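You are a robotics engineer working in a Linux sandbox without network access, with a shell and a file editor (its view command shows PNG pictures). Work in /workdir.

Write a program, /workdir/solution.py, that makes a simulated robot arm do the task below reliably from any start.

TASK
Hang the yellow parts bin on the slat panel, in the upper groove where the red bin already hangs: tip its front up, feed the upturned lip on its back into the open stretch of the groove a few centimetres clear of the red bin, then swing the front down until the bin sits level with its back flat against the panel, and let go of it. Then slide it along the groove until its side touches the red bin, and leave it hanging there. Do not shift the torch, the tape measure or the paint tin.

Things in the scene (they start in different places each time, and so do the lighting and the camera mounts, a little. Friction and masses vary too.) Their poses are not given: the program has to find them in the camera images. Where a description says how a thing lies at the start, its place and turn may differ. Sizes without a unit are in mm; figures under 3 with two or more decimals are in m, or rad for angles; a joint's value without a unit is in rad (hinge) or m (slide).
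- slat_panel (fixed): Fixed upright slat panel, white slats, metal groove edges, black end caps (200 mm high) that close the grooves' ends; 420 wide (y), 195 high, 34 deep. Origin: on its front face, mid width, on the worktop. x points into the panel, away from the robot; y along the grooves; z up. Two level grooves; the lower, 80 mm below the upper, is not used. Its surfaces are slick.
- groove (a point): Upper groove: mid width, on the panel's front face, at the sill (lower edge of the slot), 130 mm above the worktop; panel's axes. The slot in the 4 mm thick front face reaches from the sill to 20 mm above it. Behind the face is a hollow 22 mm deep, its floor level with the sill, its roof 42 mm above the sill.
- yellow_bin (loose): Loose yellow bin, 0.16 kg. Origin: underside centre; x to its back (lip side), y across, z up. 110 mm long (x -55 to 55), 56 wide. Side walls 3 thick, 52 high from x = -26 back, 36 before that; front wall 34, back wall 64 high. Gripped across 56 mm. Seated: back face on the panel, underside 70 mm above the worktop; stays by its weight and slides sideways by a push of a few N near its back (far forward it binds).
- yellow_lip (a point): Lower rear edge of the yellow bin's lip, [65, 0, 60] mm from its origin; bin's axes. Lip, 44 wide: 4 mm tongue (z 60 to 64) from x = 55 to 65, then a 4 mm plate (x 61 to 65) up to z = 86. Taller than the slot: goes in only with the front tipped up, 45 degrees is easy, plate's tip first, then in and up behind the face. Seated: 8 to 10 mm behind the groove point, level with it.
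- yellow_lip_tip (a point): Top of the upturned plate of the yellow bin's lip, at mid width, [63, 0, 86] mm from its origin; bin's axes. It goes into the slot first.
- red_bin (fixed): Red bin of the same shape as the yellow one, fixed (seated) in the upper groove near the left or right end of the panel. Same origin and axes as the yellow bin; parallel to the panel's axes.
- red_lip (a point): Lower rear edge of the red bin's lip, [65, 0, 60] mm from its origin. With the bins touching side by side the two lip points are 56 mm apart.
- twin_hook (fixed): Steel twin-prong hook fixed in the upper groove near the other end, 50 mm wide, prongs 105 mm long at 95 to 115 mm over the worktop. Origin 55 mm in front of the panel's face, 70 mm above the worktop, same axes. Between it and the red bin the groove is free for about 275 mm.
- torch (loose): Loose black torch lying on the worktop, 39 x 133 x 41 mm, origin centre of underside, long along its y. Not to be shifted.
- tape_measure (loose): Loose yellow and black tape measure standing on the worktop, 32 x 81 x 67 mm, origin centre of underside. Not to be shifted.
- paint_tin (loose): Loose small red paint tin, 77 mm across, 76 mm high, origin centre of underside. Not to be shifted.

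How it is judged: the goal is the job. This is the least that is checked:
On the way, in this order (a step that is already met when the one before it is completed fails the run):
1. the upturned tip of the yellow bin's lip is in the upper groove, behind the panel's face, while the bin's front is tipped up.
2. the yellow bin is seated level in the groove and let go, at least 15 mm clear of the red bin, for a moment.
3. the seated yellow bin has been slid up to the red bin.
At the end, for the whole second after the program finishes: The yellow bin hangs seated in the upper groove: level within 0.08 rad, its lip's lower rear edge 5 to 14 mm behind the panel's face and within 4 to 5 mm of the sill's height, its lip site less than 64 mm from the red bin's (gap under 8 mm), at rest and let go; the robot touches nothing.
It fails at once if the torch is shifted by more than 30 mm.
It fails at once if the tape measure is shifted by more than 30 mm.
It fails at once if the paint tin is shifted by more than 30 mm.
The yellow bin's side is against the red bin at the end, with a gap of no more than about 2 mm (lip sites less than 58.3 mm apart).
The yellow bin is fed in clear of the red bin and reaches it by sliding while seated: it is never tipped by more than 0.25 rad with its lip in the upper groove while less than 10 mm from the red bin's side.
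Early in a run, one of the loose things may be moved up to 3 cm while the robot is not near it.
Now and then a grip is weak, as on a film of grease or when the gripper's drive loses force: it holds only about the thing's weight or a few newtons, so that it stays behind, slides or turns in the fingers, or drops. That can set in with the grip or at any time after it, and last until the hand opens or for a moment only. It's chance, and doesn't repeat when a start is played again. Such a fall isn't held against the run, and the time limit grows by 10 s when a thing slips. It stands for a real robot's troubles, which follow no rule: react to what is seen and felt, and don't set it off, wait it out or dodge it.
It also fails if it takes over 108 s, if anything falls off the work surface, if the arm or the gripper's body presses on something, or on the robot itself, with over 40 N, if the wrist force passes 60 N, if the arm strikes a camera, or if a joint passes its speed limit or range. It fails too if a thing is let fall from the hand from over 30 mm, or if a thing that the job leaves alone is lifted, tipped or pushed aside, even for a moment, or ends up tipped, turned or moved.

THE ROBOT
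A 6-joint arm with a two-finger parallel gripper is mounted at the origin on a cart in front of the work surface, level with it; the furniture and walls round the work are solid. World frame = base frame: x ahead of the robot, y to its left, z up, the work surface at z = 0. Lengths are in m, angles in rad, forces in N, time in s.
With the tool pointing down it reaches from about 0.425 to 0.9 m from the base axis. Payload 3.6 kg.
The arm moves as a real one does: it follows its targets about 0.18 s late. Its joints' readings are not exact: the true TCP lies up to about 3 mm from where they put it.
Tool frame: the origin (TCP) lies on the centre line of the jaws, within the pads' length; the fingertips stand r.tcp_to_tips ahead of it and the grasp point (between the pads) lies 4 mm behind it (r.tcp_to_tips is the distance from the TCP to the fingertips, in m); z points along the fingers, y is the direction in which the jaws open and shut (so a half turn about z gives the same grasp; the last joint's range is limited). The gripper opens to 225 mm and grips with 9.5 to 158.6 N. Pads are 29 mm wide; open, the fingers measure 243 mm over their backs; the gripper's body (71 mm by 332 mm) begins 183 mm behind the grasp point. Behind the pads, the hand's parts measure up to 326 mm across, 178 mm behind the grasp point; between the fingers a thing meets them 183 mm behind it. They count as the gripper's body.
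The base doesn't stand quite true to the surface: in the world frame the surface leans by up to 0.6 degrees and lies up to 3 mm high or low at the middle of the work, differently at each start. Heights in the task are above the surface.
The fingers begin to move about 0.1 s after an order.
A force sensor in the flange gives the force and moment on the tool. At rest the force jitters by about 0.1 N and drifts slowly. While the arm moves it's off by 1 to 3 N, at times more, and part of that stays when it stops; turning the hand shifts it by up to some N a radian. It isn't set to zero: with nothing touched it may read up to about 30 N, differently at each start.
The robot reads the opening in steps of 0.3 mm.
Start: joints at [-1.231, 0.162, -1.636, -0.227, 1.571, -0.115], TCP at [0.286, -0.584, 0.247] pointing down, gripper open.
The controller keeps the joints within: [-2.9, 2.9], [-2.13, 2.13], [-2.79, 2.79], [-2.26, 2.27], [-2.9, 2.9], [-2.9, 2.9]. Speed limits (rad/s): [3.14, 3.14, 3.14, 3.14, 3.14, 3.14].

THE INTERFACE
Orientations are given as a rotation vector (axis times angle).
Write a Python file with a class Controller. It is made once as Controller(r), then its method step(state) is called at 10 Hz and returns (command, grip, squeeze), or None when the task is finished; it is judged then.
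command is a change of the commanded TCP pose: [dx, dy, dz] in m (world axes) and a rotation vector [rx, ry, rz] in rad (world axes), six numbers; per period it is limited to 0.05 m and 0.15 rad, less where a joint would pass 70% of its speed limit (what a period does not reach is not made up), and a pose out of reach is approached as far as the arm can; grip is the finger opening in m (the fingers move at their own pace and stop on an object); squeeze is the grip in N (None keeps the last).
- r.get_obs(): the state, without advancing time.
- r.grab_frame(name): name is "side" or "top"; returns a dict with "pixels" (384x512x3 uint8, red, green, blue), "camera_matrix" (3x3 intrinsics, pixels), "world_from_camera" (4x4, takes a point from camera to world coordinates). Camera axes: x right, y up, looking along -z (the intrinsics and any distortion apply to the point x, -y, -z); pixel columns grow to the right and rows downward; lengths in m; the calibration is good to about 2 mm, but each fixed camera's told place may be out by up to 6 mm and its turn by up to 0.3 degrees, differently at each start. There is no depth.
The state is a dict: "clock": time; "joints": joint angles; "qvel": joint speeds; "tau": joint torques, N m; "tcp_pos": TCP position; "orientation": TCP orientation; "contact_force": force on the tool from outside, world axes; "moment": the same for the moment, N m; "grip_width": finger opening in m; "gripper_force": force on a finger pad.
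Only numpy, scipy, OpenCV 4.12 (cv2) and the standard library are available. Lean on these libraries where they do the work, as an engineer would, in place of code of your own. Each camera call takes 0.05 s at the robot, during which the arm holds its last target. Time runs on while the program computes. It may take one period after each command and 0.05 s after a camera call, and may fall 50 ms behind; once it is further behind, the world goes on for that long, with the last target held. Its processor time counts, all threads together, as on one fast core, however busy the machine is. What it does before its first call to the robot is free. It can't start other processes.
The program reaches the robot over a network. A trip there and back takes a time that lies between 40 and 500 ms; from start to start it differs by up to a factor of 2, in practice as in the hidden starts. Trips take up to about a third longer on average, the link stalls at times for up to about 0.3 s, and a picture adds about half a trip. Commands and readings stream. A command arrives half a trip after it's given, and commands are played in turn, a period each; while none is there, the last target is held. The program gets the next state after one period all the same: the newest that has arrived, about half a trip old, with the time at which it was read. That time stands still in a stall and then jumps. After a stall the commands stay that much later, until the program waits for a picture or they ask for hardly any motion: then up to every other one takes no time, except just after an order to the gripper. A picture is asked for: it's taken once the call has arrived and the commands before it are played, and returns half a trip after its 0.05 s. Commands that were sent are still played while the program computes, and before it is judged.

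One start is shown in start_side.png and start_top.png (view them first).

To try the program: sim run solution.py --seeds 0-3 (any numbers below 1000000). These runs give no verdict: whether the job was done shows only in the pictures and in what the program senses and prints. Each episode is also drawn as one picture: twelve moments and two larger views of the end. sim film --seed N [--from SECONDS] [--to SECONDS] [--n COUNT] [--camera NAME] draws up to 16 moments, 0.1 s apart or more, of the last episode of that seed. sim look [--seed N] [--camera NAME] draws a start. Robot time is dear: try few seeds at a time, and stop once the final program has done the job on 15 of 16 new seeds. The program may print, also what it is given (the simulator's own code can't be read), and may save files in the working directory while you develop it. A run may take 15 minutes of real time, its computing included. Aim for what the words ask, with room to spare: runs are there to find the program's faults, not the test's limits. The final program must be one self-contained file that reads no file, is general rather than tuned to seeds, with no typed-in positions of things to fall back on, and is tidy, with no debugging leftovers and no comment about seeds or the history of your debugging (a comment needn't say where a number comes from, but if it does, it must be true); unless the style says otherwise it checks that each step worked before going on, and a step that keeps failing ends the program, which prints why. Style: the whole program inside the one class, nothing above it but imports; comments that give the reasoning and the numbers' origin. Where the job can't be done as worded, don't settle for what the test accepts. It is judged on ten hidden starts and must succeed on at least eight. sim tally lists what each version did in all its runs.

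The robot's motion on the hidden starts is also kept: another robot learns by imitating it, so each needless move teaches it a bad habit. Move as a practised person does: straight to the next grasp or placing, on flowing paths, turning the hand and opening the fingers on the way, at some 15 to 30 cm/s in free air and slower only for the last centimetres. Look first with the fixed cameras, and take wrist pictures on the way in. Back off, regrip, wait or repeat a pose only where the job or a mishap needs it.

View /workdir/start_side.png

View /workdir/start_top.png

```bash
cd /workdir; ls -la; sim --help; sim run --help; sim look --help; sim film --help; nproc; python3 -c "import matplotlib, PIL; print('ok')"
```

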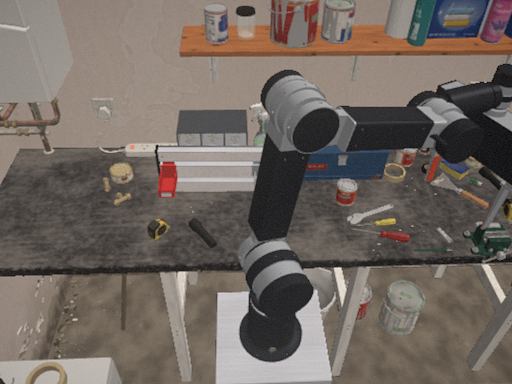

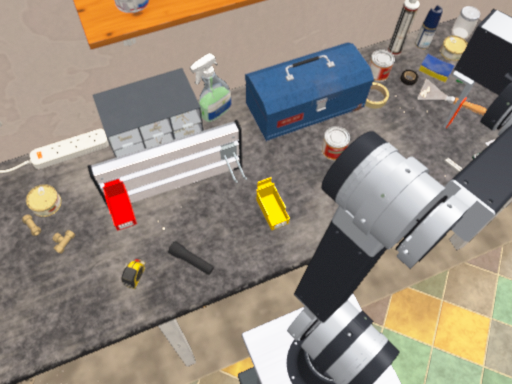

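```text
total 620
drwxr-xr-x  3 agent agent   4096 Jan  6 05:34 .
drwxr-xr-x 23 root  root    4096 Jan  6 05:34 ..
drwxr-xr-x  2 agent agent   4096 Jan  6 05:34 pics
-rw-r--r--  1 agent agent 329721 Jan  1  1970 start_side.png
-rw-r--r--  1 agent agent 289624 Jan  1  1970 start_top.png
usage: sim [-h] {run,look,film,tally} ...

positional arguments:
  {run,look,film,tally}

options:
  -h, --help            show this help message and exit
usage: sim run [-h] [--seeds SEEDS] [--film] program

positional arguments:
  program

options:
  -h, --help     show this help message and exit
  --seeds SEEDS
  --film
usage: sim look [-h] [--seed SEED] [--camera CAMERA]

options:
  -h, --help       show this help message and exit
  --seed SEED
  --camera CAMERA
usage: sim film [-h] [--seed SEED] [--from START] [--to STOP] [--n N]
                [--camera CAMERA]

options:
  -h, --help       show this help message and exit
  --seed SEED
  --from START
  --to STOP
  --n N
  --camera CAMERA
4
Traceback (most recent call last):
  File "<string>", line 1, in <module>
    import matplotlib, PIL; print('ok')
    ^^^^^^^^^^^^^^^^^^^^^^
ModuleNotFoundError: No module named 'matplotlib'
```

```bash
cd /workdir; mkdir -p d; cat > cap.py <<'E'
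import numpy as np, pickle, time, os
class Controller:
    def __init__(s,r):
        s.r=r; s.n=0
        print([a for a in dir(r) if not a.startswith('_')], r.tcp_to_tips)
    def step(s,st):
        if s.n==0:
            print(st)
            f={k:s.r.grab_frame(k) for k in('side','top')}
            i=len(os.listdir('/workdir/d'))
            pickle.dump((f,st),open(f'/workdir/d/s{i}.pkl','wb'))
            for k in f: print(k,{a:b for a,b in f[k].items() if a!='pixels'})
        s.n+=1
        return None
E
time sim run cap.py --seeds 0-1; ls d pics; python3 -c "import numpy,scipy,cv2;print(numpy.__version__,scipy.__version__,cv2.__version__)"
```

```text
seed 0: ran (1.92 s)
  peaks (forces smoothed over 0.04 s; joint_speed as a share of its limit): {'wrist_N': 0.28, 'joint_speed': 0.0}
  printed:
    ['Unreachable', 'get_obs', 'grab_frame', 'tcp_to_tips'] 0.008
    {'clock': 0.0, 'joints': array([-1.23132022,  0.16182938, -1.63625288, -0.22641615,  1.57080024,
           -0.11535632]), 'qvel': array([ 1.03855322e-03, -3.41137076e-04, -1.78835946e-03, -1.11511167e-03,
           -1.51905623e-03,  5.41439088e-05]), 'tau': array([-1.28757361e-01, -5.06672030e+01,  4.59907469e+01, -1.10968090e+01,
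           -3.15265053e-03,  2.52199384e-03]), 'tcp_pos': array([ 0.28544856, -0.58369465,  0.24606354]), 'orientation': array([-2.66462979e+00,  1.66310686e+00,  1.06404733e-03]), 'contact_force': array([  6.84553913,  13.23291419, -22.16996511]), 'moment': array([ 0.41796135, -0.02279785,  0.1169928 ]), 'gripper_force': 0.0, 'grip_width': 0.224924}
    side {'camera_matrix': array([[465.93221152,   0.        , 256.97710085],
           [  0.        , 465.93221152, 191.12226597],
           [  0.        ,   0.        ,   1.        ]]), 'world_from_camera': array([[-0.0935774 ,  0.67741478, -0.7296249 , -0.73078003],
           [-0.99538831, -0.07919   ,  0.05413929,  0.08926925],
           [-0.02110423,  0.7313263 ,  0.68170114,  1.24247163],
           [ 0.        ,  0.        ,  0.        ,  1.        ]])}
    top {'camera_matrix': array([[478.51779869,   0.        , 251.16147117],
           [  0.        , 478.51779869, 185.02518145],
           [  0.        ,   0.        ,   1.        ]]), 'world_from_camera': array([[-0.36326384,  0.80639707, -0.46665099, -0.1015246 ],
           [-0.9316848 , -0.31531633,  0.18038584,  0.26231856],
           [-0.00168006,  0.50029929,  0.86585091,  1.24304025],
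           [ 0.        ,  0.        ,  0.        ,  1.        ]])}
seed 1: ran (1.96 s)
  peaks (forces smoothed over 0.04 s; joint_speed as a share of its limit): {'wrist_N': 0.27, 'joint_speed': 0.0}
  printed:
    ['Unreachable', 'get_obs', 'grab_frame', 'tcp_to_tips'] 0.008
    {'clock': 0.0, 'joints': array([-1.23129991,  0.16185388, -1.63630339, -0.22644241,  1.5708023 ,
           -0.11528689]), 'qvel': array([-2.77488239e-04,  3.23231814e-04, -1.14263325e-03, -3.03113578e-05,
            1.87347766e-03,  1.67786986e-03]), 'tau': array([ 4.05063193e-01, -5.95065606e+01,  4.08154207e+01, -1.10821506e+01,
            4.84067471e-02,  5.62367741e-03]), 'tcp_pos': array([ 0.28545651, -0.58367542,  0.24602494]), 'orientation': array([-2.66456181e+00,  1.66315535e+00,  1.12191324e-03]), 'contact_force': array([  1.99153836, -12.56128746,  -5.71536738]), 'moment': array([0.04509817, 0.01429774, 0.00613589]), 'gripper_force': 0.0, 'grip_width': 0.224924}
    side {'camera_matrix': array([[465.93221152,   0.        , 256.97710085],
           [  0.        , 465.93221152, 191.12226597],
           [  0.        ,   0.        ,   1.        ]]), 'world_from_camera': array([[-0.09964454,  0.69858358, -0.70855624, -0.70291433],
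           [-0.99501381, -0.0730344 ,  0.06792271,  0.10186887],
           [-0.00429929,  0.71179137,  0.70237779,  1.27217441],
           [ 0.        ,  0.        ,  0.        ,  1.        ]])}
    top {'camera_matrix': array([[478.51779869,   0.        , 251.16147117],
           [  0.        , 478.51779869, 185.02518145],
           [  0.        ,   0.        ,   1.        ]]), 'world_from_camera': array([[-0.41282114,  0.79791272, -0.43921976, -0.09172375],
           [-0.91077664, -0.36589173,  0.19133518,  0.2592195 ],
           [-0.0080381 ,  0.4790183 ,  0.87776811,  1.23905775],
           [ 0.        ,  0.        ,  0.        ,  1.        ]])}
2 run
d:
s0.pkl
s1.pkl

pics:
2.3.5 1.16.1 4.12.0

real	0m5.056s
user	0m0.026s
sys	0m0.004s
```

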